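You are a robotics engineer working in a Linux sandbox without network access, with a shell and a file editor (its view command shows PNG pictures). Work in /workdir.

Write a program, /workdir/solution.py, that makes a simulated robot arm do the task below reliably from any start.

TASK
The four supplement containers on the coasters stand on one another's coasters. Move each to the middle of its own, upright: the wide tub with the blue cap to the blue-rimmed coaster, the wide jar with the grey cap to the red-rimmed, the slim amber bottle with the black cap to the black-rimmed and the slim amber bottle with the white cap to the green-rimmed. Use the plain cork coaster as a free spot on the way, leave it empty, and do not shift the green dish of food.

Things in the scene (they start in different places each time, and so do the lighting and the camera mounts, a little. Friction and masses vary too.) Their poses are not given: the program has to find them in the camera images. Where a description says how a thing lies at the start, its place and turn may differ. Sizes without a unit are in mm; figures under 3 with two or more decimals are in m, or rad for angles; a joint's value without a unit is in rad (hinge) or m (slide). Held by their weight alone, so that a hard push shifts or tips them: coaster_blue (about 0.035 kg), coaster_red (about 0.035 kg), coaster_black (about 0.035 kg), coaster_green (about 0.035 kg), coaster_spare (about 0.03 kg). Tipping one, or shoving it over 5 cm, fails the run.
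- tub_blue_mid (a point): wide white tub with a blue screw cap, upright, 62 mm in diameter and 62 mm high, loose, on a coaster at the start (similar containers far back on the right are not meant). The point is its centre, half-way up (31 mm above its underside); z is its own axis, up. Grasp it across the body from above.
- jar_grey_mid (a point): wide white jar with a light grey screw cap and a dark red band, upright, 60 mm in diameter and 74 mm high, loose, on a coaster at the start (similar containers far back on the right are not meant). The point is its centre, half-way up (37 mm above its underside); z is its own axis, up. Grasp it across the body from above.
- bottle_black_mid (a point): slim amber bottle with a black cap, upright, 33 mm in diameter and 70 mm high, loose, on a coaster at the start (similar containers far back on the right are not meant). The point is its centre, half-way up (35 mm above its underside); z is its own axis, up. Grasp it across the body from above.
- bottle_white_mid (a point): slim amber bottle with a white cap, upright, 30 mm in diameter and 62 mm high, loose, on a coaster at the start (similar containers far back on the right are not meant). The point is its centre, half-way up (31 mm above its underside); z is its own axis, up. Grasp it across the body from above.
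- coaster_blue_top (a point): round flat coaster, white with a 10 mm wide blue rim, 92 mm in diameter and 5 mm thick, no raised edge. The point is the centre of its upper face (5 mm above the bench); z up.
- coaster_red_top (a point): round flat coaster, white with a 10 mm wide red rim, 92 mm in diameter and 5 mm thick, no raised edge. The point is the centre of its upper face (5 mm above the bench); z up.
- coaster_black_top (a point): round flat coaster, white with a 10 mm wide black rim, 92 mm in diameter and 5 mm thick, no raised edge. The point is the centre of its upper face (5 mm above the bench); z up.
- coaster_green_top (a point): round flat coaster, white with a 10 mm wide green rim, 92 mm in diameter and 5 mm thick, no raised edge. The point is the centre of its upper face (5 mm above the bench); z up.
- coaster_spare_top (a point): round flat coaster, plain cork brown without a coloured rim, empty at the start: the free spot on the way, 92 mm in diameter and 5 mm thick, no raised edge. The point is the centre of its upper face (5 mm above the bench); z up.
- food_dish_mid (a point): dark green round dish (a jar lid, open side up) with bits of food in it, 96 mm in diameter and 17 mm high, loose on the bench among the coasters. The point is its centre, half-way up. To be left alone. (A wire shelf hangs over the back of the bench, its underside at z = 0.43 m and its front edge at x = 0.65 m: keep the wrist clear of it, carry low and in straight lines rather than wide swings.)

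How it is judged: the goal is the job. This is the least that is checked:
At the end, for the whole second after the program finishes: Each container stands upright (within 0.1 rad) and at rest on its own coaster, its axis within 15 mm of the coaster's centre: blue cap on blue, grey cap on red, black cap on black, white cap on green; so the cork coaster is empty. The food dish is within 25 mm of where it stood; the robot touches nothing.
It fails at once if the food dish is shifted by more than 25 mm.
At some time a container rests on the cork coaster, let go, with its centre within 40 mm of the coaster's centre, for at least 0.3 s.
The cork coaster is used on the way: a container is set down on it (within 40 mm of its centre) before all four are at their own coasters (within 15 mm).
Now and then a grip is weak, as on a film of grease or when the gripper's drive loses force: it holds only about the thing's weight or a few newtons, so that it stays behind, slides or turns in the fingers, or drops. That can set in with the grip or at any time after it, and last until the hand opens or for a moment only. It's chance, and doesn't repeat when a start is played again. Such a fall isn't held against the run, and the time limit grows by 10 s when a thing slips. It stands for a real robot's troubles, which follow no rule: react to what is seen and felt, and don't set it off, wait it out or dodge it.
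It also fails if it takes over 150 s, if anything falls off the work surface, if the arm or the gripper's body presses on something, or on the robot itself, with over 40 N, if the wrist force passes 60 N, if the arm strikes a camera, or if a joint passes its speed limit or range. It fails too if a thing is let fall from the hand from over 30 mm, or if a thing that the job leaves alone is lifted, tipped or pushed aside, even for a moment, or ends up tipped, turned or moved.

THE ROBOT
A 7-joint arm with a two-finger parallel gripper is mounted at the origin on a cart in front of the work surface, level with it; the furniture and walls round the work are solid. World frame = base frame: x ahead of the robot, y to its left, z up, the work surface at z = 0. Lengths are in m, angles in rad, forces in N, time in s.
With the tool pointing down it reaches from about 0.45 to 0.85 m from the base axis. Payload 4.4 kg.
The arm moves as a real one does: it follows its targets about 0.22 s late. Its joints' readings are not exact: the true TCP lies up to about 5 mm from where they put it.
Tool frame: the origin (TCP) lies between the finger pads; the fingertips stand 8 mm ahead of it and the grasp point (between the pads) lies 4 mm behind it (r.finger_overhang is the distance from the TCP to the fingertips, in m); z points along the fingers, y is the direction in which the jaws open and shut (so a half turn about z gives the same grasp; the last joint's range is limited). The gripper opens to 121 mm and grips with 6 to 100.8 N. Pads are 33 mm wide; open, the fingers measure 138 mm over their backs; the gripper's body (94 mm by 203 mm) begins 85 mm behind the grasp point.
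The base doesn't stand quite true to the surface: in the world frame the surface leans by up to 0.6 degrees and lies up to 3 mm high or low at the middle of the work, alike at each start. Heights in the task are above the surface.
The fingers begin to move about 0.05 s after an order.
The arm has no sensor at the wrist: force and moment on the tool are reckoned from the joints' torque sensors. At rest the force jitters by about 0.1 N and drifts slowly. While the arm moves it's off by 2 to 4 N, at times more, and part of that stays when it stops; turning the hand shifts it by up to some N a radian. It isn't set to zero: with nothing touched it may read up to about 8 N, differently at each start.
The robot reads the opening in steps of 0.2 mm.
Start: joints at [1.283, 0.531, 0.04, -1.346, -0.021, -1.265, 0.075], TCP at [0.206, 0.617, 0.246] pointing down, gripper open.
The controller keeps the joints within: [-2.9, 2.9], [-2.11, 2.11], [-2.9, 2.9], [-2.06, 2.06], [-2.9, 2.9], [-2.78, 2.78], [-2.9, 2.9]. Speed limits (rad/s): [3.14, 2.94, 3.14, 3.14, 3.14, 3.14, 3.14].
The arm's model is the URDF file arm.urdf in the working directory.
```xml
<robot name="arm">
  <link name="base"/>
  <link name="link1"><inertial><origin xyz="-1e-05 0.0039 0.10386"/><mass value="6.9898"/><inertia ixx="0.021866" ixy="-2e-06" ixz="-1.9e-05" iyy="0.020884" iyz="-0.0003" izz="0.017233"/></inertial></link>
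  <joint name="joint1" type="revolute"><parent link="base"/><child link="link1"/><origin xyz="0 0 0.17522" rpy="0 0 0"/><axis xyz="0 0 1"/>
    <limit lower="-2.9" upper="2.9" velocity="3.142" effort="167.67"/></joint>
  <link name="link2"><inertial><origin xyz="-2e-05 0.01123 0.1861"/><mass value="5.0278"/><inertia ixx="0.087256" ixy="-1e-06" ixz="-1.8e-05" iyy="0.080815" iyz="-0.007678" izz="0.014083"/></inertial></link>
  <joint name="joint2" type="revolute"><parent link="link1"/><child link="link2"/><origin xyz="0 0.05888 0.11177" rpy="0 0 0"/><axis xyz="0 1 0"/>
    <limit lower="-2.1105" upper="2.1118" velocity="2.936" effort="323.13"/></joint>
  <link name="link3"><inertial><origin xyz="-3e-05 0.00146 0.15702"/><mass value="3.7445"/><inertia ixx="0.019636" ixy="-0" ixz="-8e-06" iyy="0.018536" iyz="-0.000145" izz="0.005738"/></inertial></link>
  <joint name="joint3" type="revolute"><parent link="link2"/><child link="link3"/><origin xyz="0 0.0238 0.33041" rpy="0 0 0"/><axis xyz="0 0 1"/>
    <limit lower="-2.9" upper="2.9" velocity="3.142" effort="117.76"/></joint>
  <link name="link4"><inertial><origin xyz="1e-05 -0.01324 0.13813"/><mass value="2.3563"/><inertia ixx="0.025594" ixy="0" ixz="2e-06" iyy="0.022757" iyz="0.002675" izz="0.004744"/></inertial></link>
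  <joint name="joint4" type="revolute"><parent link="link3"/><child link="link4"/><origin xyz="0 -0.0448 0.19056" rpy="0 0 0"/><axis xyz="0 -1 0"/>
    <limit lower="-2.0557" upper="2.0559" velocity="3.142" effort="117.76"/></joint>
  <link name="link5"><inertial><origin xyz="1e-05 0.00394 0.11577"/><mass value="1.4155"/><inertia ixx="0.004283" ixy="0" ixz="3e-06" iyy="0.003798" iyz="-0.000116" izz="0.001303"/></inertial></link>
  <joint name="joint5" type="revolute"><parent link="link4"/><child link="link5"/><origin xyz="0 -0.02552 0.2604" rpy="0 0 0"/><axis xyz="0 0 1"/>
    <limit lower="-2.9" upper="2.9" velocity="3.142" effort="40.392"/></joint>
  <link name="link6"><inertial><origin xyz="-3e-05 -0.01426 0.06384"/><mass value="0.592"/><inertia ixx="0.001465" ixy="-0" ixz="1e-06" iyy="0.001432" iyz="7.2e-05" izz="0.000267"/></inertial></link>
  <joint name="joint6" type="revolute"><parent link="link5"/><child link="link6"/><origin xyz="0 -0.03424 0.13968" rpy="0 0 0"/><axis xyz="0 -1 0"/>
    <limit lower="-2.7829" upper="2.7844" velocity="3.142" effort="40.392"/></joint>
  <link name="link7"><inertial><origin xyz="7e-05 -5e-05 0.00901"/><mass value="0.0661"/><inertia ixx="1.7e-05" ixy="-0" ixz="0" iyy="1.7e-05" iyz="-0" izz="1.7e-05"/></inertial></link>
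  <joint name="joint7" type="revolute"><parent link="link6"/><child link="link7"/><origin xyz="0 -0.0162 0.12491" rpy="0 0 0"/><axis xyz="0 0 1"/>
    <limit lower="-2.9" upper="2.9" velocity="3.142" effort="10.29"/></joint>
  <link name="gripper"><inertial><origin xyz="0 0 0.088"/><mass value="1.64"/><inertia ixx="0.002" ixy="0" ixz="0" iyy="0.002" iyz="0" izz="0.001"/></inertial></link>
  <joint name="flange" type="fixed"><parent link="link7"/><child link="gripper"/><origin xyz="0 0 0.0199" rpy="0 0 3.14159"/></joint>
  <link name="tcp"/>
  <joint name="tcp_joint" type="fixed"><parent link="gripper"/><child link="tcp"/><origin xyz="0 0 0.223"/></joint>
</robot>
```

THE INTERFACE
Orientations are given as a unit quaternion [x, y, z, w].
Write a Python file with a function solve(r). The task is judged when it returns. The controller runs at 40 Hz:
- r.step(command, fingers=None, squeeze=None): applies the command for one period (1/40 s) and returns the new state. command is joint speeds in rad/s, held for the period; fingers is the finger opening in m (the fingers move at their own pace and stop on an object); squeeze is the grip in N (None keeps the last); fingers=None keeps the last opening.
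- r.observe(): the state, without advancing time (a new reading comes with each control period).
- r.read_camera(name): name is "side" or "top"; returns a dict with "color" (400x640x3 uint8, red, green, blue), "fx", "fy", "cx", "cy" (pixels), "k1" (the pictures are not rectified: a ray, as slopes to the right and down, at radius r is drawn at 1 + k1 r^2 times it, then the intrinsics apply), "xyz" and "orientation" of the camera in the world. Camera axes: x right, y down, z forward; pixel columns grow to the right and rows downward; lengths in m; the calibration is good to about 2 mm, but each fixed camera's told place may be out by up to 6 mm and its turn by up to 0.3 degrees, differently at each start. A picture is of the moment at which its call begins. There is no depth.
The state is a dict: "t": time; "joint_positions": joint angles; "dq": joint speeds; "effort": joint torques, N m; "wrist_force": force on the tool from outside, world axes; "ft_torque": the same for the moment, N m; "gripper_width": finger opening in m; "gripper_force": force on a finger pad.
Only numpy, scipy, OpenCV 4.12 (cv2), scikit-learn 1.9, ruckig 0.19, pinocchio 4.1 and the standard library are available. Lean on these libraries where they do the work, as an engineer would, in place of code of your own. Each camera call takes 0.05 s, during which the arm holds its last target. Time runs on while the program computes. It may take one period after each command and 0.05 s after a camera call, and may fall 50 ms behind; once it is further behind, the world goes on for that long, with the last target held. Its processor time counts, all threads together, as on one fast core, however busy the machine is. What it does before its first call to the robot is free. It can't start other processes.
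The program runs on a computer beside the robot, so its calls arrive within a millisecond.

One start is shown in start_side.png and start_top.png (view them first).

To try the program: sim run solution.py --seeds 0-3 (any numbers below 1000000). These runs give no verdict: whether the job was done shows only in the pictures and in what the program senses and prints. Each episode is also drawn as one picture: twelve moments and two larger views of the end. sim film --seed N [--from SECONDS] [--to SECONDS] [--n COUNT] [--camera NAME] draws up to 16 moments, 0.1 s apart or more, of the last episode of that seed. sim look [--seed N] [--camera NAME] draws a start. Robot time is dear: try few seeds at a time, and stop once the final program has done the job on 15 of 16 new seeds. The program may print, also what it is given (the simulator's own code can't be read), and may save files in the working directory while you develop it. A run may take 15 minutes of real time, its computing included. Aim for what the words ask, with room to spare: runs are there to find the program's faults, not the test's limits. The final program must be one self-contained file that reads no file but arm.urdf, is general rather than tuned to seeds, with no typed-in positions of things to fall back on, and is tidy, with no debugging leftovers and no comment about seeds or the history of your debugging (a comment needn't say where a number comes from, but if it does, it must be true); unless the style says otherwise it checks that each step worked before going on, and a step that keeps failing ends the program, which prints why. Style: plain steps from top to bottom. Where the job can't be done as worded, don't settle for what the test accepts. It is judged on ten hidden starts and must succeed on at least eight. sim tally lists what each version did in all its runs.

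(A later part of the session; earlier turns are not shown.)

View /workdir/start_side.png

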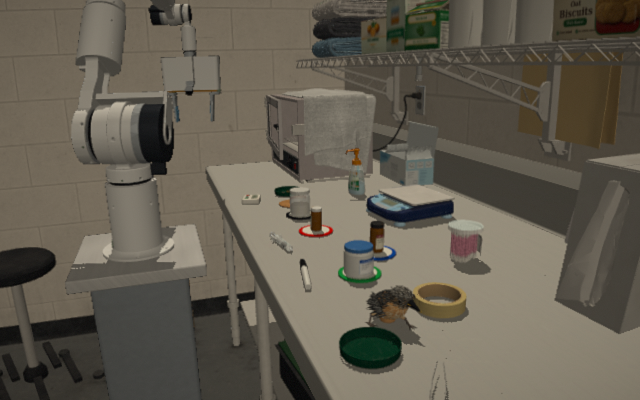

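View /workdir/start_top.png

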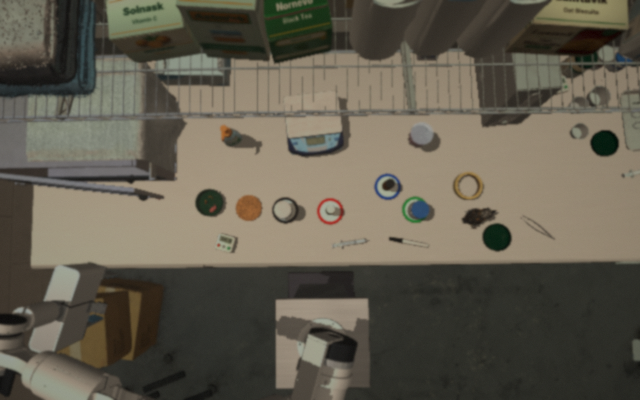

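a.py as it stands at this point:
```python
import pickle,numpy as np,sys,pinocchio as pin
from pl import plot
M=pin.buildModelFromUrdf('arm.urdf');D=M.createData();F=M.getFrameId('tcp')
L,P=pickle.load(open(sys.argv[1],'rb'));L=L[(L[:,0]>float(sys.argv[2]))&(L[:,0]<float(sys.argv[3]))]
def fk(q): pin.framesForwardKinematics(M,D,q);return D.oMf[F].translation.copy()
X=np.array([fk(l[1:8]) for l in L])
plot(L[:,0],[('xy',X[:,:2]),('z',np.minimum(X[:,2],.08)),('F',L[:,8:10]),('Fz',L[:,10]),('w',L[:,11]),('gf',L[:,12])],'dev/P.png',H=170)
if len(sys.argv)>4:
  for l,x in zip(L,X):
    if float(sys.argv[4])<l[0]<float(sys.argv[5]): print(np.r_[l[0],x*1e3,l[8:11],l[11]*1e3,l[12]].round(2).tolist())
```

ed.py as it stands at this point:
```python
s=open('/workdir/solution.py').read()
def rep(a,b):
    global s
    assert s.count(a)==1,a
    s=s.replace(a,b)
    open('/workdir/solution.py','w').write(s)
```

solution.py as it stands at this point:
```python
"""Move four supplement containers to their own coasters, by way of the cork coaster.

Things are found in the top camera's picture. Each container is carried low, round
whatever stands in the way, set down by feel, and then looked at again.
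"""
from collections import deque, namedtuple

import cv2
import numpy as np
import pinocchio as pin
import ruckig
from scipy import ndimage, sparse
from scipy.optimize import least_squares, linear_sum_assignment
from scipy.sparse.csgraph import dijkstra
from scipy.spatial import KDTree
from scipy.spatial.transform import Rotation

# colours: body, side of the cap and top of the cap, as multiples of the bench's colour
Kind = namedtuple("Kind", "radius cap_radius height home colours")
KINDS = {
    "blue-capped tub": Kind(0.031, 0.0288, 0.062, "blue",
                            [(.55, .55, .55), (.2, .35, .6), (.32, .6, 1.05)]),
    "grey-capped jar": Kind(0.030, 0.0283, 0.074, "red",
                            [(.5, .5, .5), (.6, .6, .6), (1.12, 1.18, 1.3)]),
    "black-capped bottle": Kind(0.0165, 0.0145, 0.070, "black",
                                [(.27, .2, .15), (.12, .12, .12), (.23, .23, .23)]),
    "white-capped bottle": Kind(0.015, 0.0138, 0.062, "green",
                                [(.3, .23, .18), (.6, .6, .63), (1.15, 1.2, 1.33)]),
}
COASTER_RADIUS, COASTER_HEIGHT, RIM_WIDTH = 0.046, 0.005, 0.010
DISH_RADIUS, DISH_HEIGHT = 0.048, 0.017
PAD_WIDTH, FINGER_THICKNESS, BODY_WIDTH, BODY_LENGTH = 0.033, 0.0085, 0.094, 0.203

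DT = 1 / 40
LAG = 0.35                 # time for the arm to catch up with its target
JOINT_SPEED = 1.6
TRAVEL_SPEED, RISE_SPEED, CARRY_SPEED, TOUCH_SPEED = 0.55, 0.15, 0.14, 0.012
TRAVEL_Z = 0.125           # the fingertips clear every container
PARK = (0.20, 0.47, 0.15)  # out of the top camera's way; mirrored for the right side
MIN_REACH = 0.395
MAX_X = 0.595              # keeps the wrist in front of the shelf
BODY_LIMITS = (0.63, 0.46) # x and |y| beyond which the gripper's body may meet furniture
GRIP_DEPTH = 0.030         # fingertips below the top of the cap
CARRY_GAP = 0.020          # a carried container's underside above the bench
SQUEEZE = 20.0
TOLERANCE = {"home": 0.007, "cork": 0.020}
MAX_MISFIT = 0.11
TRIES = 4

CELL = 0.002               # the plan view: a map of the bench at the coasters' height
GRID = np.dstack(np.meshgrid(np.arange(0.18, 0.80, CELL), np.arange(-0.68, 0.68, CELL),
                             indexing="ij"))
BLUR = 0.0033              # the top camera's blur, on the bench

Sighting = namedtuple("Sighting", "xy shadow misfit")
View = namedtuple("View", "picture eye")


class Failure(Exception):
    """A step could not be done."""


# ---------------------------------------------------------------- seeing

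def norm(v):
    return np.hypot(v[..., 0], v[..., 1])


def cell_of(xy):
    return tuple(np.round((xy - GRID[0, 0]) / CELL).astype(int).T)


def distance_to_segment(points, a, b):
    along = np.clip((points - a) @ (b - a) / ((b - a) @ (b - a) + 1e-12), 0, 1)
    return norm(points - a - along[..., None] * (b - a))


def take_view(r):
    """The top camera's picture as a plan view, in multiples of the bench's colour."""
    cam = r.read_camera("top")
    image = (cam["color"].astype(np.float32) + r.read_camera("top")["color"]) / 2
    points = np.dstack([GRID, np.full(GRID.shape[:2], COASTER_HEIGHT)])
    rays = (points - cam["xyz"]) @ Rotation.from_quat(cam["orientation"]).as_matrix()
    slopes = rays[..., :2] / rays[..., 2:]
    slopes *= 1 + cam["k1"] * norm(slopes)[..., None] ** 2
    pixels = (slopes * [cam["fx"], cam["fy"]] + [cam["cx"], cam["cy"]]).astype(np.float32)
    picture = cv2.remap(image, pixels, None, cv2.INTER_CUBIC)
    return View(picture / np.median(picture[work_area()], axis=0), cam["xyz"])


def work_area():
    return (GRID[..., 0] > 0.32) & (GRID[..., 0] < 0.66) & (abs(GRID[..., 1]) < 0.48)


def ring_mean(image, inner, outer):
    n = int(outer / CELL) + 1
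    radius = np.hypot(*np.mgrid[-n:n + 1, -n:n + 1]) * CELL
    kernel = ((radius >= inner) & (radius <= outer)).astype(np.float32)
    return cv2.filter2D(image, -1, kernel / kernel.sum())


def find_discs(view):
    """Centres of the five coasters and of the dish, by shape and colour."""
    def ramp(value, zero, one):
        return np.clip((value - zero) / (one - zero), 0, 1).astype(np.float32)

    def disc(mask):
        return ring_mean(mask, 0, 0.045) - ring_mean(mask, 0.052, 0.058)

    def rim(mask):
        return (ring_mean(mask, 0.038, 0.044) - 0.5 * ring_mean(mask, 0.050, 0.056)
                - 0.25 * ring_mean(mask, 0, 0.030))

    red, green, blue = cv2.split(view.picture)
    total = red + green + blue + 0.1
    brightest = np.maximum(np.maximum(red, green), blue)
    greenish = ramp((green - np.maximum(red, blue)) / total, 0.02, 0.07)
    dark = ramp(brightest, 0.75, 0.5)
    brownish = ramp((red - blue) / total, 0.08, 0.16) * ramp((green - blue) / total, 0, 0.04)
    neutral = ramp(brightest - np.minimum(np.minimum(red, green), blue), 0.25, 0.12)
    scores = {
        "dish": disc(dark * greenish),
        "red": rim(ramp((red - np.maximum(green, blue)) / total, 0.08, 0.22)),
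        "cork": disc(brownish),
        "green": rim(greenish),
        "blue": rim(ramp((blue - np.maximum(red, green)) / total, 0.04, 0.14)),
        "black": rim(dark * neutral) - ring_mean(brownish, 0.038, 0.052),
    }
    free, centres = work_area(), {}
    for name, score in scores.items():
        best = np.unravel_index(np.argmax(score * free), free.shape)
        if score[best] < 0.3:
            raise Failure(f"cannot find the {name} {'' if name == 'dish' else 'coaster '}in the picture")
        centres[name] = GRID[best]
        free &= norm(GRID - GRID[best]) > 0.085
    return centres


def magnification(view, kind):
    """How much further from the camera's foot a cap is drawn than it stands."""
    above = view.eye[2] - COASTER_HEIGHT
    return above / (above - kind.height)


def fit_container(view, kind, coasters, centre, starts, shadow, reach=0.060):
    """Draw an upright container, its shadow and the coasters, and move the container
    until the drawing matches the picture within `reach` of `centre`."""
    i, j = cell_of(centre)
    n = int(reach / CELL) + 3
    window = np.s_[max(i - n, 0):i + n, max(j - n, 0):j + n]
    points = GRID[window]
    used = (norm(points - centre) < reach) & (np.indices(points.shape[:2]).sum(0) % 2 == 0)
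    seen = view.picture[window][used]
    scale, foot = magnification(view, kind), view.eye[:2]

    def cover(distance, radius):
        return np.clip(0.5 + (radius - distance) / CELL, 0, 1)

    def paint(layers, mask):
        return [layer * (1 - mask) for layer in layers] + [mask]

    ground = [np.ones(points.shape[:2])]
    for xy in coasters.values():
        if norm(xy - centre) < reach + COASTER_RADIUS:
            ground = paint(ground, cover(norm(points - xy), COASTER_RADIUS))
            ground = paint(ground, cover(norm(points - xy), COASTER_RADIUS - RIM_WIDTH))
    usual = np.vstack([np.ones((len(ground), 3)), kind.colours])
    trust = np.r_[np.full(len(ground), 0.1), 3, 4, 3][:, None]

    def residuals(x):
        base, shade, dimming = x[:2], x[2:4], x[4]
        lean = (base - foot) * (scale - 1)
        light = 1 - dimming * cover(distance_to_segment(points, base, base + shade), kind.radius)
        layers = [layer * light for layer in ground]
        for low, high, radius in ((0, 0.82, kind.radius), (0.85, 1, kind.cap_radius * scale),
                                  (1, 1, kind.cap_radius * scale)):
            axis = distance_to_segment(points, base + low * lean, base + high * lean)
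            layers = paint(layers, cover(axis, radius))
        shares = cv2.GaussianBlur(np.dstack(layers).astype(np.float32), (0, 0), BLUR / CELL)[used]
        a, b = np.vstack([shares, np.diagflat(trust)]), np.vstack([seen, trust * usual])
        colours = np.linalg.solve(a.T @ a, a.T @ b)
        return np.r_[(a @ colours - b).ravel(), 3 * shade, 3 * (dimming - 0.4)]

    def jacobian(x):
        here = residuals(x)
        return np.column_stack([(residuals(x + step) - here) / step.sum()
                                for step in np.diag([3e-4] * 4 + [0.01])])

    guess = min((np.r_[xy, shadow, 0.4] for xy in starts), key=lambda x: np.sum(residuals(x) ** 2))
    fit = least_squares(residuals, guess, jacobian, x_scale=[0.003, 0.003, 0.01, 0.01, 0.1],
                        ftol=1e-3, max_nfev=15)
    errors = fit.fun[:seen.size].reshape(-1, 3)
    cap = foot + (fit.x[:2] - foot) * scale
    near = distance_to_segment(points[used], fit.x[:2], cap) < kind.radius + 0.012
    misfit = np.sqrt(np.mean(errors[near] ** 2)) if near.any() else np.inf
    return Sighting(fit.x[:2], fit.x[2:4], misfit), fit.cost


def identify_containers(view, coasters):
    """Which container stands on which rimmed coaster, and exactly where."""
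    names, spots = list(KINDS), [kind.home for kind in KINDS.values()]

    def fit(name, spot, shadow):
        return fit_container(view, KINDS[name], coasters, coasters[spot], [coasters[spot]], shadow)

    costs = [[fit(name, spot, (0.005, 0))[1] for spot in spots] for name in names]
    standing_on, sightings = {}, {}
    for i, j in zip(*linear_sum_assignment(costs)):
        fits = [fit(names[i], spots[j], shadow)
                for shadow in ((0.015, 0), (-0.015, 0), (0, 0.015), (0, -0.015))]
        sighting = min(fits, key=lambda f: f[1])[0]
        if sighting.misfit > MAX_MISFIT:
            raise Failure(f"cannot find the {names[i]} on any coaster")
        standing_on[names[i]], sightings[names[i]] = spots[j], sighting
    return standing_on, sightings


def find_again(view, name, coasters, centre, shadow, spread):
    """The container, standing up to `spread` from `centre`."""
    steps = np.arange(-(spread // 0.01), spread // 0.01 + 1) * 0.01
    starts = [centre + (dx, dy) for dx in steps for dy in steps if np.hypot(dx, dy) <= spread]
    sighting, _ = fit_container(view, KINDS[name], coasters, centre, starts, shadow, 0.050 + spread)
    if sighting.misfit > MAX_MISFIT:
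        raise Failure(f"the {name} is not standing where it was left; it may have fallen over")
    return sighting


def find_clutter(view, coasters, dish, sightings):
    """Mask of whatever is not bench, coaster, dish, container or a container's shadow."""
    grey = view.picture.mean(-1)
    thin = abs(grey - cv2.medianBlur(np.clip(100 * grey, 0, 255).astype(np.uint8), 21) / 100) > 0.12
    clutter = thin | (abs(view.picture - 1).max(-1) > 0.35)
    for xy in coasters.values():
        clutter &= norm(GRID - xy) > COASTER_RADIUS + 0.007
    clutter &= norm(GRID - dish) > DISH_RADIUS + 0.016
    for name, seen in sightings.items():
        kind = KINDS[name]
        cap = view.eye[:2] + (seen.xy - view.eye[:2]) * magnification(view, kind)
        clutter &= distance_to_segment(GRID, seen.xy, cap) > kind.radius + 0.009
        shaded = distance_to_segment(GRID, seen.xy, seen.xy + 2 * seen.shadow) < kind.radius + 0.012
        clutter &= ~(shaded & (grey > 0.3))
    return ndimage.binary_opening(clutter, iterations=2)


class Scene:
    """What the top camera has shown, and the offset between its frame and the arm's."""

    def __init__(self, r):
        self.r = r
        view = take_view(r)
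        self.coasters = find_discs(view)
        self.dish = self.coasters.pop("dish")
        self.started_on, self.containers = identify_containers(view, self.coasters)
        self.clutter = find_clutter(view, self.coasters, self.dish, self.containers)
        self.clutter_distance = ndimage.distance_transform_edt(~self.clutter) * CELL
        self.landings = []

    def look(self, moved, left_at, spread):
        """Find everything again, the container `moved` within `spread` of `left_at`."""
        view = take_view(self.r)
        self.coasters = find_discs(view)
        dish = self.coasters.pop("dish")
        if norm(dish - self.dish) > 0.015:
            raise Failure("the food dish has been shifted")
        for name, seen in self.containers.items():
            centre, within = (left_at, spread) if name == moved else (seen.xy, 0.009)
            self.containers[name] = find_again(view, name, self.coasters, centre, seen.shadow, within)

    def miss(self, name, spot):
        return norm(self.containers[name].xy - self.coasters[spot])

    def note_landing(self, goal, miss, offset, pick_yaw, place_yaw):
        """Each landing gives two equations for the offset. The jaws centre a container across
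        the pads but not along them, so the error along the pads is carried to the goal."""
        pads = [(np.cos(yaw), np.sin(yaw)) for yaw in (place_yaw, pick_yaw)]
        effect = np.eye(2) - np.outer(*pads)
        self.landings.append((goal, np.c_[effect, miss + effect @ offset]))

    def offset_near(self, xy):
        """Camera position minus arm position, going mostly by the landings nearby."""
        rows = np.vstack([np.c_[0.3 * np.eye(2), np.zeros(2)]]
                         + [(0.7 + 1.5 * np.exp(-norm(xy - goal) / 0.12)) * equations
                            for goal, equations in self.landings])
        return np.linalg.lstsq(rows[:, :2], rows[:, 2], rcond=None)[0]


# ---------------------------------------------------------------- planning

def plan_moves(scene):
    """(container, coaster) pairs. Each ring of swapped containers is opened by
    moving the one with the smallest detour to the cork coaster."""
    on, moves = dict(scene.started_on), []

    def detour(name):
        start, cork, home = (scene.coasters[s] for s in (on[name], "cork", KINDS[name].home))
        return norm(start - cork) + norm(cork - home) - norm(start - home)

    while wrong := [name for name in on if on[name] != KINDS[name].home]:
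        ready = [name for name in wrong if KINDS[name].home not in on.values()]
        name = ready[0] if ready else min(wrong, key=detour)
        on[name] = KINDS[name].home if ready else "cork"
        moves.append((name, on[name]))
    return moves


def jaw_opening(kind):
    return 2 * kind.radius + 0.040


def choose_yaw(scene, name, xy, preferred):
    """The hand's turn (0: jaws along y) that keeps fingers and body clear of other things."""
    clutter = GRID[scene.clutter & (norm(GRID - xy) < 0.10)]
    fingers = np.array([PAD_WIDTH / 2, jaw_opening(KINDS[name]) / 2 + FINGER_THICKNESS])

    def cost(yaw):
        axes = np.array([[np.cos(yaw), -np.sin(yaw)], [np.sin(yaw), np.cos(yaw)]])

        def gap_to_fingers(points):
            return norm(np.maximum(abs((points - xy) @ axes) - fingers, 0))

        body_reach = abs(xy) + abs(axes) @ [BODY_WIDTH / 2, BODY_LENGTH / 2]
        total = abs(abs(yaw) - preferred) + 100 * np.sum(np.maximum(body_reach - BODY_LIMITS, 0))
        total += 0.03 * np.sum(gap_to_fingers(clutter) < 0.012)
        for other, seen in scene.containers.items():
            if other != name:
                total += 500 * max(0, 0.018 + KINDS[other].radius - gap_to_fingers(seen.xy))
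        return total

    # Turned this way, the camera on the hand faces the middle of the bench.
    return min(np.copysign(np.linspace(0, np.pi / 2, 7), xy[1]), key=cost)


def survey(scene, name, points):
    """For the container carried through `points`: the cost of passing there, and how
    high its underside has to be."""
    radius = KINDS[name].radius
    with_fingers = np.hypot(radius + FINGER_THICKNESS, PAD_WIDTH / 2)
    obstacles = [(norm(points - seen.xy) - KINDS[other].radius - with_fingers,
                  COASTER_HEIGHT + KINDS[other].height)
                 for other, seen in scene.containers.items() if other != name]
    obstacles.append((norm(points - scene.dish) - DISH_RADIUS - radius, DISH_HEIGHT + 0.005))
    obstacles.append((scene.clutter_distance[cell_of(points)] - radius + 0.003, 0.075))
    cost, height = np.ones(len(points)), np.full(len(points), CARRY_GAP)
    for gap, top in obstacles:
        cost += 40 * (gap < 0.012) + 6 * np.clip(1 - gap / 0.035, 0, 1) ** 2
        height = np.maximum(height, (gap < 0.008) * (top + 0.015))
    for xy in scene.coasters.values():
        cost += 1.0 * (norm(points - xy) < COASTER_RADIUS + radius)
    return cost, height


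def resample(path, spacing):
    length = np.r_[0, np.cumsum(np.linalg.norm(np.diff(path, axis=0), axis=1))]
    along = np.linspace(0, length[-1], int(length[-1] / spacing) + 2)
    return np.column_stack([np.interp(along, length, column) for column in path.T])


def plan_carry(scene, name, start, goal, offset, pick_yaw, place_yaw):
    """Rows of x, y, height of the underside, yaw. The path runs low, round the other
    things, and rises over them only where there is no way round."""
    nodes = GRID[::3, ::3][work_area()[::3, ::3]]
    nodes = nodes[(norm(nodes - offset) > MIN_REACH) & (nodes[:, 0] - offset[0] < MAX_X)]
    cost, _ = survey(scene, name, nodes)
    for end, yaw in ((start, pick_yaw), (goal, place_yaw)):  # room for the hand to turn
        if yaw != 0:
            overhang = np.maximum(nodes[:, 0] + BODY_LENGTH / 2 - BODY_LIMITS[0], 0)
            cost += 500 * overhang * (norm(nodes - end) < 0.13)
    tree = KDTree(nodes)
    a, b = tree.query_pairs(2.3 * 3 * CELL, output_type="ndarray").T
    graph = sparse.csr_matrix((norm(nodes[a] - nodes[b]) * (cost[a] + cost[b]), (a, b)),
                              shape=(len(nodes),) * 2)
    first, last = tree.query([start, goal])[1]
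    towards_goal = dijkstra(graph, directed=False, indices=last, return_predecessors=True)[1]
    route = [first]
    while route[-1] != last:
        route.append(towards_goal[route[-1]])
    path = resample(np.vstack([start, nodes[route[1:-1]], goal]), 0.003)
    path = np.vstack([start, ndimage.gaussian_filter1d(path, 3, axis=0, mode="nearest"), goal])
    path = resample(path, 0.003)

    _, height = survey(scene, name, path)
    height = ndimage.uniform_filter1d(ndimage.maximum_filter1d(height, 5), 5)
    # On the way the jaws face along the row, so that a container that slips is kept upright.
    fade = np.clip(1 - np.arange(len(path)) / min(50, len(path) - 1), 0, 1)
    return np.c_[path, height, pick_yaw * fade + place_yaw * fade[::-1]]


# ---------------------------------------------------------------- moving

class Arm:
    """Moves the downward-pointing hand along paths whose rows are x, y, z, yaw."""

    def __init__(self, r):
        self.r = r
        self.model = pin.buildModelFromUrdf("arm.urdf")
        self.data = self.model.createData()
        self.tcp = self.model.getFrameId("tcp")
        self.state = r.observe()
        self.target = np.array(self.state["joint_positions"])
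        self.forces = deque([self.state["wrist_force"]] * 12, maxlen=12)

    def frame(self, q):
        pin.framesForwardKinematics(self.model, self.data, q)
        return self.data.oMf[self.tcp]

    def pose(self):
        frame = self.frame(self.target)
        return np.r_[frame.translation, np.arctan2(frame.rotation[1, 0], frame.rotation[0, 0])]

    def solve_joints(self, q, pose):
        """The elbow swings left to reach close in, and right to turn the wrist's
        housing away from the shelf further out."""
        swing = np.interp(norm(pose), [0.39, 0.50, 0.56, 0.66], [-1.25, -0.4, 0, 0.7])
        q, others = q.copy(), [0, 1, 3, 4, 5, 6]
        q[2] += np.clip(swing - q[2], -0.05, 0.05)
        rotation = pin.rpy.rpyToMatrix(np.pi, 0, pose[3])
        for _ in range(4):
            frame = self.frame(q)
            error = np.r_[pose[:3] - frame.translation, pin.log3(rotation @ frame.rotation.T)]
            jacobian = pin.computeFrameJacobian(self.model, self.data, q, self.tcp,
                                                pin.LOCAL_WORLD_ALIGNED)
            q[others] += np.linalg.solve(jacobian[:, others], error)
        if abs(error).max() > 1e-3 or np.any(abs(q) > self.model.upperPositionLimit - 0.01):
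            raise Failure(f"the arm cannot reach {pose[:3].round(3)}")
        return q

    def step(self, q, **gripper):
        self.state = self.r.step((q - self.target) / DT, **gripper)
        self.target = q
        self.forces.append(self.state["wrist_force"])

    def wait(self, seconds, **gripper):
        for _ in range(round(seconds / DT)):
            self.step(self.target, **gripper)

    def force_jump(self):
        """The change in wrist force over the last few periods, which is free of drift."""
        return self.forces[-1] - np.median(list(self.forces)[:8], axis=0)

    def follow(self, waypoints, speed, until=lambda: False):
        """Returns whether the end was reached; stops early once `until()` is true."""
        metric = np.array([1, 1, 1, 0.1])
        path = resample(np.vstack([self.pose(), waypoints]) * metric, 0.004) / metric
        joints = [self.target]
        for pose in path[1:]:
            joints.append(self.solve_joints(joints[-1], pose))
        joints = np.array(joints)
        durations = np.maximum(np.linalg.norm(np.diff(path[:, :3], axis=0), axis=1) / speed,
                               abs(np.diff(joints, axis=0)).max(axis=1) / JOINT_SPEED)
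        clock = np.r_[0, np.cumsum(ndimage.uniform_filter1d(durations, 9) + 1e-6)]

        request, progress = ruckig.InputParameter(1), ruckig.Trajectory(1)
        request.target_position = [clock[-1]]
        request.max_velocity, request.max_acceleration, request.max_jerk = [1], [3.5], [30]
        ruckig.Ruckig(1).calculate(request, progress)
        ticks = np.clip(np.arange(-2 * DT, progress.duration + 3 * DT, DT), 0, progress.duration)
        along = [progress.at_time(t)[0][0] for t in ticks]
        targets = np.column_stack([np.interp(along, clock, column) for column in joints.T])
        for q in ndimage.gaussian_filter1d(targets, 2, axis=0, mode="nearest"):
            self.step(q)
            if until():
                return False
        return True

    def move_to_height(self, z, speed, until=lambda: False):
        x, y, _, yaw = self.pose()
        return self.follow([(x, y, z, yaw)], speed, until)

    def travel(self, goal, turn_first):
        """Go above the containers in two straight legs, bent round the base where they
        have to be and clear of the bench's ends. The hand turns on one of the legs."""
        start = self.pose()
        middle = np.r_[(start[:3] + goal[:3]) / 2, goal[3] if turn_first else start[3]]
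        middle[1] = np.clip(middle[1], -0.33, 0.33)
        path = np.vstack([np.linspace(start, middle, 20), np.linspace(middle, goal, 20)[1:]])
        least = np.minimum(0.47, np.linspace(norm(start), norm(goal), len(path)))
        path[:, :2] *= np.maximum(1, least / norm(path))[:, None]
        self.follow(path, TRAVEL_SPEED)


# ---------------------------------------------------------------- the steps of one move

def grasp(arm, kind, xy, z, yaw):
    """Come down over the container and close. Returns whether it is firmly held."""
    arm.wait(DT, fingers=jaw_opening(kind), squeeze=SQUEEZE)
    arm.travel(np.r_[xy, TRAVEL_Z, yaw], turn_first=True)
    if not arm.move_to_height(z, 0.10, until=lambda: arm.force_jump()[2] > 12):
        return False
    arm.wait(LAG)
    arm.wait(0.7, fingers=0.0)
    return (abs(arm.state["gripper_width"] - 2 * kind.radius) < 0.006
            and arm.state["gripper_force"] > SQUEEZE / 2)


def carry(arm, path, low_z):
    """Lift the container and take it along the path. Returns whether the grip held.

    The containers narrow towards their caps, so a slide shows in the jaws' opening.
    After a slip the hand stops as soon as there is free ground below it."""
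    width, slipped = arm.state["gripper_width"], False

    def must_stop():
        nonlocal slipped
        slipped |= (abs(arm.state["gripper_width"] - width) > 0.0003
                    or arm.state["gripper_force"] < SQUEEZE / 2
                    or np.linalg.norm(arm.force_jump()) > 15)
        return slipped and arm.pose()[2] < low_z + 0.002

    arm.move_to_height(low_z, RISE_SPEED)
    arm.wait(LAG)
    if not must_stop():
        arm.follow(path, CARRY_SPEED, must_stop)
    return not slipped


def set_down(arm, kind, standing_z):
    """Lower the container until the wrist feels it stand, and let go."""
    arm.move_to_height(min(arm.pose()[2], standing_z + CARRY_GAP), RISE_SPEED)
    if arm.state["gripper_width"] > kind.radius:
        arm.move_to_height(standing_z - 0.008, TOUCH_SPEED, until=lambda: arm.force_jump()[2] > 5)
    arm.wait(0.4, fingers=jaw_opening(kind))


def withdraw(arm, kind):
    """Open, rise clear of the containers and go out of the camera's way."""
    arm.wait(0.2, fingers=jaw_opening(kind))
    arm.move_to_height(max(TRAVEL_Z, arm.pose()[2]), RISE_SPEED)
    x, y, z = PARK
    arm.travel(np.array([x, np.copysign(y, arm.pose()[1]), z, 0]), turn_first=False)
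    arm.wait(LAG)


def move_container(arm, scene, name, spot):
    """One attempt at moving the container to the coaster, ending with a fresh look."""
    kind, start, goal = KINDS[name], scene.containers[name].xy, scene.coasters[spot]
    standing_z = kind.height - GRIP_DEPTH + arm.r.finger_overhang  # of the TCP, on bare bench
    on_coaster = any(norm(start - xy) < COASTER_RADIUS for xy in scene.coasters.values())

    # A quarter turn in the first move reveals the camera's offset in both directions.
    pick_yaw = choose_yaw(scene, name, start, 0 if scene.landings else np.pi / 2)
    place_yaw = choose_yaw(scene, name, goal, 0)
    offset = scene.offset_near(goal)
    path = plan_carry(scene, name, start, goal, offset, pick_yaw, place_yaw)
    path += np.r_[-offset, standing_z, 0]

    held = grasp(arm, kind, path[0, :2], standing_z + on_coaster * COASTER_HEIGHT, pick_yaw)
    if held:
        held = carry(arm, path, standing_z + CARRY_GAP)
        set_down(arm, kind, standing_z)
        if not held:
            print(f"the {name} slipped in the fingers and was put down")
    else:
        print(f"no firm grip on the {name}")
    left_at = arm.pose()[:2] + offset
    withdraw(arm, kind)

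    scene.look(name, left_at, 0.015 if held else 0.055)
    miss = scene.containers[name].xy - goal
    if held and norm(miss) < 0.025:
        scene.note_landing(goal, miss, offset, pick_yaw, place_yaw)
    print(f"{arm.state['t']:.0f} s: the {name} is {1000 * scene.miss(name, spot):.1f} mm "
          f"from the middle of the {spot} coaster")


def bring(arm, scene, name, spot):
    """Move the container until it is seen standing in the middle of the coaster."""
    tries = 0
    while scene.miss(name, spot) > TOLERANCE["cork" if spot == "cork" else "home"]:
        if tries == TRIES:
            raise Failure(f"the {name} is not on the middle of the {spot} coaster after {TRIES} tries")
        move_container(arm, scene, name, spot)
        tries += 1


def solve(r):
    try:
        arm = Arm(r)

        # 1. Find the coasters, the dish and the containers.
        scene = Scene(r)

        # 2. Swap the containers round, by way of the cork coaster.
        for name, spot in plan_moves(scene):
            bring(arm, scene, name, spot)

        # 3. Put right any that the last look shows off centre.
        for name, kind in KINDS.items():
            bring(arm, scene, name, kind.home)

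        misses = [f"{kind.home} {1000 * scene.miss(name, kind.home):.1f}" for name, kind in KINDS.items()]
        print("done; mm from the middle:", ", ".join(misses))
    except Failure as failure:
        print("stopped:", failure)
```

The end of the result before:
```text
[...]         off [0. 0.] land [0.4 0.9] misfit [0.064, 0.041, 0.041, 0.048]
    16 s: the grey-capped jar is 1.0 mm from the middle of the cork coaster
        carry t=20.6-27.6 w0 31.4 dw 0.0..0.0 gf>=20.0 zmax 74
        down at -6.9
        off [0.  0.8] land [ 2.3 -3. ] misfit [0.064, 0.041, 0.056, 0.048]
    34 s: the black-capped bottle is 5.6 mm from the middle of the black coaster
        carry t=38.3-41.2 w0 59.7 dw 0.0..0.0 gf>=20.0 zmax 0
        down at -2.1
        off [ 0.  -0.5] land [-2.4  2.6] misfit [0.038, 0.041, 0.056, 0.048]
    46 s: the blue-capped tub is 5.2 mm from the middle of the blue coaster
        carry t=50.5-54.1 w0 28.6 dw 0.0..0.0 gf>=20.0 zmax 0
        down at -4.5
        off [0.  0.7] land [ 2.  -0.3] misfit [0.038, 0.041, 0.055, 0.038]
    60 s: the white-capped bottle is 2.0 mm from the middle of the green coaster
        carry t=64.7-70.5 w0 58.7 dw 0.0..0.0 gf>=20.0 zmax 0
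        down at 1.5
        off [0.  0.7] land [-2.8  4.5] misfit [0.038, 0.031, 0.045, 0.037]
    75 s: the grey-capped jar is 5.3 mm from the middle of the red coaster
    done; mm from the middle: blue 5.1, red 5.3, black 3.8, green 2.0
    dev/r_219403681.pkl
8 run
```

```bash
cd /workdir; python a.py dev/r_219334269.pkl 75 95 76.3 78.2 | cut -d, -f1,4-; python a.py dev/r_219334269.pkl 75 95 88.0 89.5 | cut -d, -f1,4- | awk 'NR%2'; sim film --seed 7 --from 76.5 --to 82 --n 8 --camera side
```

```text
[76.32, 45.45, 1.1, -5.81, 1.5, 59.84, 0.0]
[76.34, 45.41, 1.24, -6.03, 1.22, 56.0, 0.0]
[76.37, 45.38, 1.24, -5.86, 1.06, 52.16, 0.0]
[76.39, 45.36, 1.24, -5.76, 0.88, 48.16, 0.0]
[76.42, 45.34, 1.31, -5.69, 0.93, 44.0, 0.0]
[76.44, 45.32, 1.28, -5.68, 0.81, 40.0, 0.0]
[76.47, 45.3, 1.32, -5.47, 0.5, 35.84, 0.0]
[76.49, 45.29, 1.59, -4.87, 0.88, 31.84, 0.45]
[76.52, 45.28, 1.68, -5.08, 0.93, 28.48, 20.28]
[76.54, 45.28, 1.27, -6.26, 1.08, 28.48, 19.85]
[76.57, 45.28, 1.33, -5.72, 0.9, 28.48, 19.85]
[76.59, 45.28, 1.39, -5.94, 0.97, 28.48, 19.85]
[76.62, 45.28, 1.49, -5.95, 1.02, 28.48, 19.85]
[76.64, 45.27, 1.33, -5.78, 1.08, 28.48, 19.85]
[76.67, 45.27, 1.48, -5.88, 1.11, 28.48, 19.85]
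[76.69, 45.27, 1.65, -5.96, 1.07, 28.48, 19.85]
[76.72, 45.27, 1.46, -6.0, 1.17, 28.48, 19.85]
[76.74, 45.27, 1.48, -5.9, 1.2, 28.48, 19.85]
[76.77, 45.27, 1.42, -5.94, 1.31, 28.48, 19.85]
[76.79, 45.26, 1.32, -5.91, 1.36, 28.48, 19.85]
[76.82, 45.27, 1.24, -5.93, 1.4, 28.48, 19.85]
[76.84, 45.27, 1.32, -5.88, 1.45, 28.48, 19.85]
[76.87, 45.26, 1.3, -5.95, 1.49, 28.48, 19.86]
[76.89, 45.27, 1.34, -5.75, 1.64, 28.48, 19.86]
[76.92, 45.26, 1.32, -5.82, 1.53, 28.48, 19.86]
[76.94, 45.26, 1.25, -5.73, 1.68, 28.48, 19.86]
[76.97, 45.26, 1.41, -5.93, 1.81, 28.48, 19.86]
[76.99, 45.26, 1.41, -5.87, 1.81, 28.48, 19.86]
[77.02, 45.26, 1.49, -5.79, 1.72, 28.48, 19.86]
[77.04, 45.26, 1.24, -5.86, 1.73, 28.48, 19.86]
[77.07, 45.26, 1.27, -5.79, 1.8, 28.48, 19.86]
[77.09, 45.26, 1.19, -5.75, 1.93, 28.48, 19.86]
[77.12, 45.26, 1.23, -5.71, 1.78, 28.48, 19.86]
[77.14, 45.26, 1.28, -5.77, 1.73, 28.48, 19.86]
[77.17, 45.28, 1.35, -5.78, 1.02, 28.48, 19.85]
[77.19, 45.39, 1.13, -5.32, -0.4, 28.48, 19.85]
[77.22, 45.62, 1.48, -4.85, -0.45, 28.48, 19.85]
[77.24, 46.05, 0.95, -4.29, -0.53, 28.48, 19.85]
[77.27, 46.69, 1.88, -4.95, -0.46, 28.48, 19.85]
[77.29, 47.56, 1.72, -5.69, -0.1, 28.48, 19.85]
[77.32, 48.62, 0.51, -5.94, -0.74, 28.48, 19.85]
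[77.34, 49.83, 0.78, -5.78, -0.38, 28.48, 19.85]
[77.37, 51.13, 1.63, -5.5, -1.35, 28.48, 19.85]
[77.39, 52.46, 0.32, -5.28, -0.57, 28.48, 19.85]
[77.42, 53.77, 0.64, -5.7, -1.8, 28.48, 19.85]
[77.44, 54.99, 0.74, -5.0, -0.75, 28.48, 19.85]
[77.47, 56.09, -0.09, -4.68, -0.22, 28.48, 19.85]
[77.49, 57.04, 1.37, -4.63, 0.54, 28.48, 19.85]
[77.52, 57.83, 1.44, -5.04, -0.59, 28.48, 19.85]
[77.54, 58.46, 1.17, -4.56, -0.49, 28.48, 19.85]
[77.57, 58.95, 0.66, -5.3, -1.05, 28.48, 19.85]
[77.59, 59.29, 1.42, -5.75, -1.29, 28.48, 19.85]
[77.62, 59.53, 1.01, -5.33, -1.68, 28.48, 19.85]
[77.64, 59.69, 0.53, -5.12, -1.62, 28.48, 19.85]
[77.67, 59.78, 0.62, -5.1, -1.76, 28.48, 19.85]
[77.69, 59.83, 0.49, -4.88, -2.04, 27.52, 14.87]
[77.72, 59.86, 0.25, -5.07, -1.61, 27.68, 7.64]
[77.74, 59.87, 0.27, -5.34, -1.69, 27.84, 6.02]
[77.77, 59.88, 0.4, -5.33, -1.35, 27.84, 5.54]
[77.79, 59.89, 0.44, -5.53, -1.38, 27.84, 5.39]
[77.82, 59.9, 0.47, -5.65, -1.49, 27.84, 5.33]
[77.84, 59.91, 0.44, -5.88, -1.29, 27.68, 5.31]
[77.87, 59.92, 0.55, -5.97, -1.48, 27.68, 5.3]
[77.89, 59.93, 0.49, -6.01, -1.6, 27.52, 5.3]
[77.92, 59.93, 0.59, -5.9, -1.58, 27.2, 5.24]
[77.94, 59.98, 0.92, -6.59, -0.18, 26.72, 5.17]
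[77.97, 60.04, 0.94, -6.28, -0.64, 26.56, 5.25]
[77.99, 60.1, 0.6, -6.18, -0.88, 26.56, 5.28]
[78.02, 60.14, 0.88, -6.1, -0.49, 26.56, 5.29]
[78.04, 60.18, 0.76, -6.19, -0.86, 26.56, 5.3]
[78.07, 60.21, 0.73, -6.18, -0.57, 26.56, 5.3]
[78.09, 60.23, 0.77, -6.38, -0.67, 26.56, 5.3]
[78.12, 60.24, 0.83, -6.4, -0.63, 26.56, 5.3]
[78.14, 60.25, 1.04, -6.46, -0.41, 26.56, 5.3]
[78.17, 60.26, 0.88, -6.43, -0.34, 26.56, 5.3]
[78.19, 60.26, 1.0, -6.36, -0.46, 26.56, 5.3]
[88.01, 45.82, 0.77, -6.18, 1.63, 70.08, 0.0]
[88.06, 45.73, 0.73, -5.83, 1.45, 70.08, 0.0]
[88.11, 45.65, 0.73, -5.61, 1.45, 70.08, 0.0]
[88.16, 45.57, 1.04, -5.83, 1.48, 68.8, 0.0]
[88.21, 45.48, 1.2, -6.05, 1.28, 63.36, 0.0]
[88.26, 45.42, 1.0, -5.93, 1.37, 56.0, 0.0]
[88.31, 45.36, 1.12, -6.19, 1.77, 48.16, 0.0]
[88.36, 45.32, 1.09, -6.07, 1.78, 40.0, 0.0]
[88.41, 45.29, 1.03, -6.16, 2.23, 31.84, 0.0]
[88.46, 45.26, 1.15, -6.6, 1.61, 27.84, 19.77]
[88.51, 45.24, 1.0, -6.44, 2.28, 27.84, 19.78]
[88.56, 45.24, 1.24, -6.58, 2.38, 27.84, 19.78]
[88.61, 45.24, 1.1, -6.55, 2.34, 27.84, 19.78]
[88.66, 45.24, 1.34, -5.69, 3.5, 27.52, 17.37]
[88.71, 45.24, 1.44, -6.07, 2.74, 27.68, 16.37]
[88.76, 45.24, 1.52, -6.1, 2.69, 27.68, 16.25]
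[88.81, 45.24, 1.51, -6.04, 2.69, 27.68, 16.24]
[88.86, 45.24, 1.42, -6.07, 2.64, 27.68, 16.24]
[88.91, 45.24, 1.28, -6.11, 2.5, 27.68, 16.23]
[88.96, 45.24, 1.23, -6.14, 2.54, 27.68, 16.24]
[89.01, 45.24, 1.51, -6.15, 2.58, 27.68, 16.23]
[89.06, 45.24, 1.42, -6.11, 2.56, 27.68, 16.23]
[89.11, 45.38, 1.68, -6.02, 1.21, 27.68, 16.23]
[89.16, 46.07, 1.46, -5.57, 0.47, 27.68, 16.23]
[89.21, 47.6, 0.8, -5.17, -0.47, 27.68, 16.23]
[89.26, 49.88, 1.24, -5.03, -1.06, 27.68, 16.23]
[89.31, 52.51, 0.27, -5.48, -0.96, 27.68, 16.23]
[89.36, 55.02, 0.63, -5.36, 0.53, 27.68, 16.23]
[89.41, 57.07, 0.43, -4.23, -0.77, 27.68, 16.23]
[89.46, 58.48, 0.59, -4.92, -1.15, 27.68, 16.23]
picture: /workdir/pics/part_0_7.png
```

View /workdir/pics/part_0_7.png

```bash
cd /workdir; cat > ev.py <<'E'
import pickle,numpy as np,glob
for f in sorted(glob.glob('dev/r_*.pkl')):
    L,P=pickle.load(open(f,'rb'));g=L[:,12]>0.01
    e=np.flatnonzero(np.diff(np.r_[0,g,0]))
    for a,b in zip(e[::2],e[1::2]):
        s=L[a+4:b-5]
        if len(s)>3 and (s[:,12].min()<19.5 or np.ptp(s[:,11])>2e-4):
            i=np.argmax((s[:,12]<19.5)|(abs(s[:,11]-s[0,11])>2e-4)); print(f,'grip %.1f-%.1f event +%.2f'%(L[a,0],L[b-1,0],s[i,0]-L[a,0]),'w %.1f -> %.1f'%(s[0,11]*1e3,s[-1,11]*1e3),'gf min %.1f last %.1f'%(s[:,12].min(),s[-1,12]))
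E
python ev.py
```

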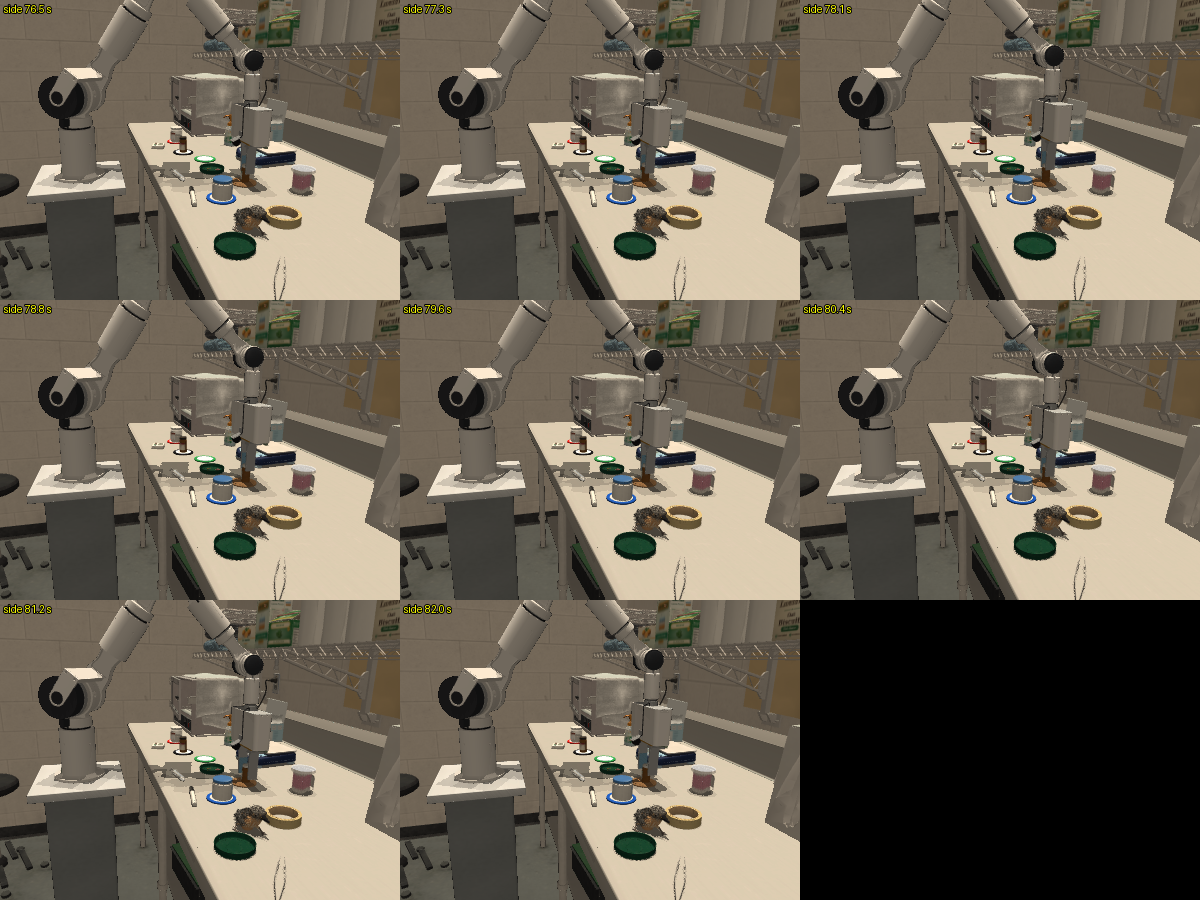

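```text
dev/r_219122472.pkl grip 36.6-37.0 event +0.17 w 28.6 -> 28.2 gf min 2.6 last 2.6
dev/r_219144087.pkl grip 6.5-12.9 event +0.10 w 57.8 -> 57.1 gf min 2.6 last 20.0
dev/r_219144087.pkl grip 51.0-60.8 event +0.20 w 59.0 -> 58.4 gf min 17.5 last 17.7
dev/r_219334269.pkl grip 76.5-80.9 event +1.20 w 28.5 -> 28.3 gf min 5.2 last 5.3
dev/r_219334269.pkl grip 88.4-94.8 event +0.20 w 27.8 -> 27.8 gf min 16.2 last 16.2
dev/r_219375506.pkl grip 6.1-14.0 event +0.10 w 67.8 -> 60.3 gf min 0.1 last 20.0
```

```bash
cd /workdir; python - <<'E'
from ed import rep
rep('''SQUEEZE = 20.0
''','''SQUEEZE, WEAK_SQUEEZE = 20.0, 18.0
''')
rep('''arm.state["gripper_force"] > SQUEEZE / 2''','''arm.state["gripper_force"] > WEAK_SQUEEZE''')
rep('''arm.state["gripper_force"] < SQUEEZE / 2''','''arm.state["gripper_force"] < WEAK_SQUEEZE''')
E
cat > inject.txt <<'E'

_rng=np.random.default_rng(_t.time_ns()%2**32); _st=dict(n=0,left=4,at=None)
_c2=carry
def carry(arm,path,z):
    _st['n']+=1
    T=np.linalg.norm(np.diff(path[:,:3],axis=0),axis=1).sum()/CARRY_SPEED
    if _st['left'] and T>.6 and _st['n']!=3:
        _st['left']-=1; mode=_rng.choice(['loose','moment','drop'])
        _st.update(at=arm.state['t']+1.4+_rng.uniform(0,T),mode=mode,w=arm.state['gripper_width']);print('  INJECT',mode,round(_st['at'],1))
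    return _c2(arm,path,z)
_step=_R.step
def _s(s,c,**k):
    t=s.log[-1][0] if s.log else 0
    if k.get('fingers'): _st['at']=None
    elif _st['at'] and t>_st['at']:
        k['fingers']=_st['w']+(.02 if _st['mode']=='drop' else .003)
        if _st['mode']=='moment' and t>_st['at']+.15: k['fingers']=0.
    return _step(s,c,**k)
_R.step=_s
E
cat solution.py harness.txt inject.txt > faulty.py; sim run faulty.py --seeds 12-15 | grep -v drawn
```

```text
seed 12: ran (159.29 s, 7.04 s of it while the program computed)
  peaks (forces smoothed over 0.04 s; joint_speed as a share of its limit): {'wrist_N': 15.14, 'joint_speed': 0.51}
  printed:
      INJECT moment 13.2
        carry t=7.8-13.3 w0 60.2 dw 0.0..1.0 gf>=0.0 zmax 17
        down at 14.2
    the blue-capped tub slipped in the fingers and was put down
        off [0. 0.] land [0.9 5.5] misfit [0.022, 0.048, 0.054, 0.04]
    17 s: the blue-capped tub is 136.9 mm from the middle of the cork coaster
      INJECT moment 24.3
        carry t=22.7-24.4 w0 59.7 dw 0.0..1.1 gf>=0.0 zmax 0
        down at 12.0
    the blue-capped tub slipped in the fingers and was put down
        off [0. 0.] land [0.8 0.9] misfit [0.025, 0.047, 0.054, 0.04]
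    29 s: the blue-capped tub is 85.8 mm from the middle of the cork coaster
    no firm grip on the blue-capped tub
        off [0. 0.] land [ 4.1 -0.3] misfit [0.026, 0.048, 0.054, 0.04]
    38 s: the blue-capped tub is 86.5 mm from the middle of the cork coaster
        carry t=43.9-46.7 w0 60.6 dw 0.0..0.0 gf>=20.0 zmax 0
        down at -1.8
        off [0. 0.] land [-1.9  8. ] misfit [0.034, 0.048, 0.054, 0.04]
    52 s: the blue-capped tub is 12.0 mm from the middle of the cork coaster
      INJECT drop 63.4
        carry t=57.3-63.5 w0 29.1 dw 0.0..1.1 gf>=0.0 zmax 0
        down at -13.0
    the white-capped bottle slipped in the fingers and was put down
        off [3.8 6.3] land [1.9 9.9] misfit [0.034, 0.048, 0.054, 0.023]
    70 s: the white-capped bottle is 171.3 mm from the middle of the green coaster
      INJECT drop 76.3
        carry t=74.6-76.4 w0 28.6 dw 0.0..1.1 gf>=0.0 zmax 0
        down at -13.0
    the white-capped bottle slipped in the fingers and was put down
        off [3.7 6.2] land [13.8  9.6] misfit [0.034, 0.048, 0.054, 0.023]
    83 s: the white-capped bottle is 105.4 mm from the middle of the green coaster
    no firm grip on the white-capped bottle
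        off [3.7 6.3] land [ 0.6 -0.2] misfit [0.033, 0.048, 0.054, 0.022]
    91 s: the white-capped bottle is 105.3 mm from the middle of the green coaster
        carry t=95.1-97.4 w0 28.6 dw 0.0..0.0 gf>=20.0 zmax 0
        down at -3.6
        off [3.7 6.2] land [-0.1 -1.1] misfit [0.034, 0.048, 0.054, 0.038]
    103 s: the white-capped bottle is 1.1 mm from the middle of the green coaster
        carry t=108.2-110.7 w0 60.6 dw 0.0..0.0 gf>=20.0 zmax 0
        down at -1.5
        off [4.4 6.6] land [-0.8  4.2] misfit [0.042, 0.048, 0.054, 0.038]
    117 s: the blue-capped tub is 4.3 mm from the middle of the blue coaster
        carry t=121.6-124.5 w0 58.9 dw 0.0..0.0 gf>=20.0 zmax 0
        down at -1.2
        off [4.3 7.3] land [-0.7  0.9] misfit [0.042, 0.034, 0.054, 0.038]
    130 s: the grey-capped jar is 1.6 mm from the middle of the cork coaster
        carry t=134.4-137.7 w0 31.8 dw 0.0..0.0 gf>=19.9 zmax 0
        down at -0.6
        off [3.4 7.1] land [0.9 0.5] misfit [0.043, 0.034, 0.06, 0.038]
    143 s: the black-capped bottle is 1.1 mm from the middle of the black coaster
        carry t=147.1-152.0 w0 59.0 dw 0.0..0.0 gf>=20.0 zmax 0
        down at -6.0
        off [2.8 6.8] land [ 0.2 -2.5] misfit [0.043, 0.046, 0.061, 0.038]
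    158 s: the grey-capped jar is 3.3 mm from the middle of the red coaster
    done; mm from the middle: blue 4.3, red 3.3, black 1.1, green 1.1
    dev/r_219604981.pkl
seed 13: ran (74.47 s, 5.49 s of it while the program computed)
  peaks (forces smoothed over 0.04 s; joint_speed as a share of its limit): {'wrist_N': 13.67, 'joint_speed': 0.51}
  printed:
      INJECT drop 10.1
        carry t=7.9-10.2 w0 59.7 dw 0.0..1.3 gf>=0.0 zmax 0
        down at -13.0
    the blue-capped tub slipped in the fingers and was put down
        off [0. 0.] land [ 17.9 -10.1] misfit [0.044, 0.053, 0.053, 0.075]
    17 s: the blue-capped tub is 131.8 mm from the middle of the cork coaster
    no firm grip on the blue-capped tub
        off [0. 0.] land [2.4 5. ] misfit [0.04, 0.053, 0.065, 0.075]
    24 s: the blue-capped tub is 126.8 mm from the middle of the cork coaster
      INJECT drop 30.5
        carry t=28.6-30.6 w0 59.7 dw 0.0..1.3 gf>=0.0 zmax 0
        down at -13.0
    the blue-capped tub slipped in the fingers and was put down
        off [0. 0.] land [ 0.7 -6.2] misfit [0.041, 0.053, 0.067, 0.075]
    37 s: the blue-capped tub is 64.6 mm from the middle of the cork coaster
        carry t=42.4-44.8 w0 60.3 dw 0.0..0.0 gf>=20.0 zmax 0
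        down at -1.8
        off [0. 0.] land [4.8 1.3] misfit [0.047, 0.053, 0.067, 0.075]
    50 s: the blue-capped tub is 4.9 mm from the middle of the cork coaster
      INJECT moment 56.2
        carry t=54.2-55.2 w0 32.0 dw -0.5..0.2 gf>=5.1 zmax 0
        down at 4.8
    the black-capped bottle slipped in the fingers and was put down
        off [3.2 1.4] land [-0.1 -0.7] misfit [0.046, 0.053, 0.067, 0.075]
    60 s: the black-capped bottle is 139.1 mm from the middle of the black coaster
      INJECT drop 66.0
        carry t=64.1-66.1 w0 32.0 dw 0.0..1.3 gf>=0.0 zmax 0
        down at -13.0
    the black-capped bottle slipped in the fingers and was put down
        off [3.  1.4] land [35.9 98.1] misfit [0.046, 0.053, 0.067, 0.075]
    stopped: the black-capped bottle is not standing where it was left; it may have fallen over
    dev/r_219544856.pkl
seed 14: ran (18.22 s, 2.77 s of it while the program computed)
  peaks (forces smoothed over 0.04 s; joint_speed as a share of its limit): {'wrist_N': 2.97, 'joint_speed': 0.51}
  printed:
      INJECT drop 9.6
        carry t=7.5-9.7 w0 57.4 dw 0.0..1.1 gf>=0.0 zmax 0
        down at -13.0
    the grey-capped jar slipped in the fingers and was put down
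        off [0. 0.] land [ -4.4 132.3] misfit [0.051, 0.073, 0.059, 0.075]
    stopped: the grey-capped jar is not standing where it was left; it may have fallen over
    dev/r_219495279.pkl
seed 15: ran (160.07 s, 7.04 s of it while the program computed)
  peaks (forces smoothed over 0.04 s; joint_speed as a share of its limit): {'wrist_N': 21.09, 'joint_speed': 0.51}
  printed:
      INJECT loose 8.6
        carry t=7.0-7.9 w0 57.0 dw 0.0..0.0 gf>=15.1 zmax 0
        down at -13.0
    the grey-capped jar slipped in the fingers and was put down
        off [0. 0.] land [5.5 0.4] misfit [0.03, 0.029, 0.051, 0.029]
    15 s: the grey-capped jar is 196.3 mm from the middle of the cork coaster
    no firm grip on the grey-capped jar
        off [0. 0.] land [ 5.9 -0.6] misfit [0.03, 0.024, 0.051, 0.029]
    24 s: the grey-capped jar is 196.7 mm from the middle of the cork coaster
      INJECT loose 31.0
        carry t=29.6-31.1 w0 56.8 dw 0.0..1.1 gf>=0.7 zmax 0
        down at -13.0
    the grey-capped jar slipped in the fingers and was put down
        off [0. 0.] land [2.1 8.6] misfit [0.03, 0.034, 0.05, 0.029]
    38 s: the grey-capped jar is 165.1 mm from the middle of the cork coaster
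        carry t=43.4-46.2 w0 57.8 dw 0.0..0.0 gf>=20.0 zmax 0
        down at -3.9
        off [0. 0.] land [7.5 2.5] misfit [0.03, 0.025, 0.051, 0.029]
    51 s: the grey-capped jar is 7.9 mm from the middle of the cork coaster
      INJECT moment 57.9
        carry t=56.1-58.0 w0 29.0 dw 0.0..1.1 gf>=0.0 zmax 0
        down at 12.0
    the white-capped bottle slipped in the fingers and was put down
        off [4.4 2.6] land [-4.  14.9] misfit [0.03, 0.025, 0.05, 0.036]
    62 s: the white-capped bottle is 62.0 mm from the middle of the green coaster
        carry t=67.0-68.9 w0 29.0 dw 0.0..0.0 gf>=20.0 zmax 0
        down at -3.0
        off [4.5 2.6] land [0.8 1.7] misfit [0.03, 0.025, 0.05, 0.04]
    75 s: the white-capped bottle is 1.9 mm from the middle of the green coaster
      INJECT loose 81.1
        carry t=78.6-81.2 w0 57.6 dw 0.0..1.1 gf>=0.2 zmax 0
        down at -13.0
    the grey-capped jar slipped in the fingers and was put down
        off [3.5 3.7] land [12.1  1. ] misfit [0.03, 0.029, 0.051, 0.04]
    88 s: the grey-capped jar is 188.7 mm from the middle of the red coaster
        carry t=92.7-95.7 w0 58.1 dw 0.0..0.0 gf>=20.0 zmax 0
        down at -1.8
        off [3.3 3.7] land [-0.4  1.5] misfit [0.03, 0.023, 0.05, 0.04]
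    101 s: the grey-capped jar is 1.5 mm from the middle of the red coaster
        carry t=105.2-112.1 w0 59.8 dw 0.0..0.0 gf>=20.0 zmax 70
        down at -12.6
        off [4.4 3. ] land [ 1.6 -0.9] misfit [0.023, 0.023, 0.05, 0.04]
    118 s: the blue-capped tub is 3.3 mm from the middle of the cork coaster
        carry t=123.2-125.9 w0 30.7 dw 0.0..0.0 gf>=19.9 zmax 0
        down at -1.5
        off [3.2 3.7] land [-1.9  8.7] misfit [0.023, 0.023, 0.05, 0.04]
    131 s: the black-capped bottle is 10.9 mm from the middle of the black coaster
        carry t=136.1-138.4 w0 32.2 dw 0.0..0.0 gf>=20.0 zmax 0
        down at -2.7
        off [-1.6  9.4] land [-1.1  2.6] misfit [0.023, 0.024, 0.049, 0.04]
    144 s: the black-capped bottle is 2.8 mm from the middle of the black coaster
        carry t=148.7-153.3 w0 59.7 dw 0.0..0.0 gf>=20.0 zmax 0
        down at 0.9
        off [-2.7  7.8] land [-1.  -0.5] misfit [0.029, 0.024, 0.049, 0.04]
    158 s: the blue-capped tub is 1.1 mm from the middle of the blue coaster
    done; mm from the middle: blue 1.1, red 1.5, black 2.8, green 2.3
    dev/r_219637836.pkl
4 run
```

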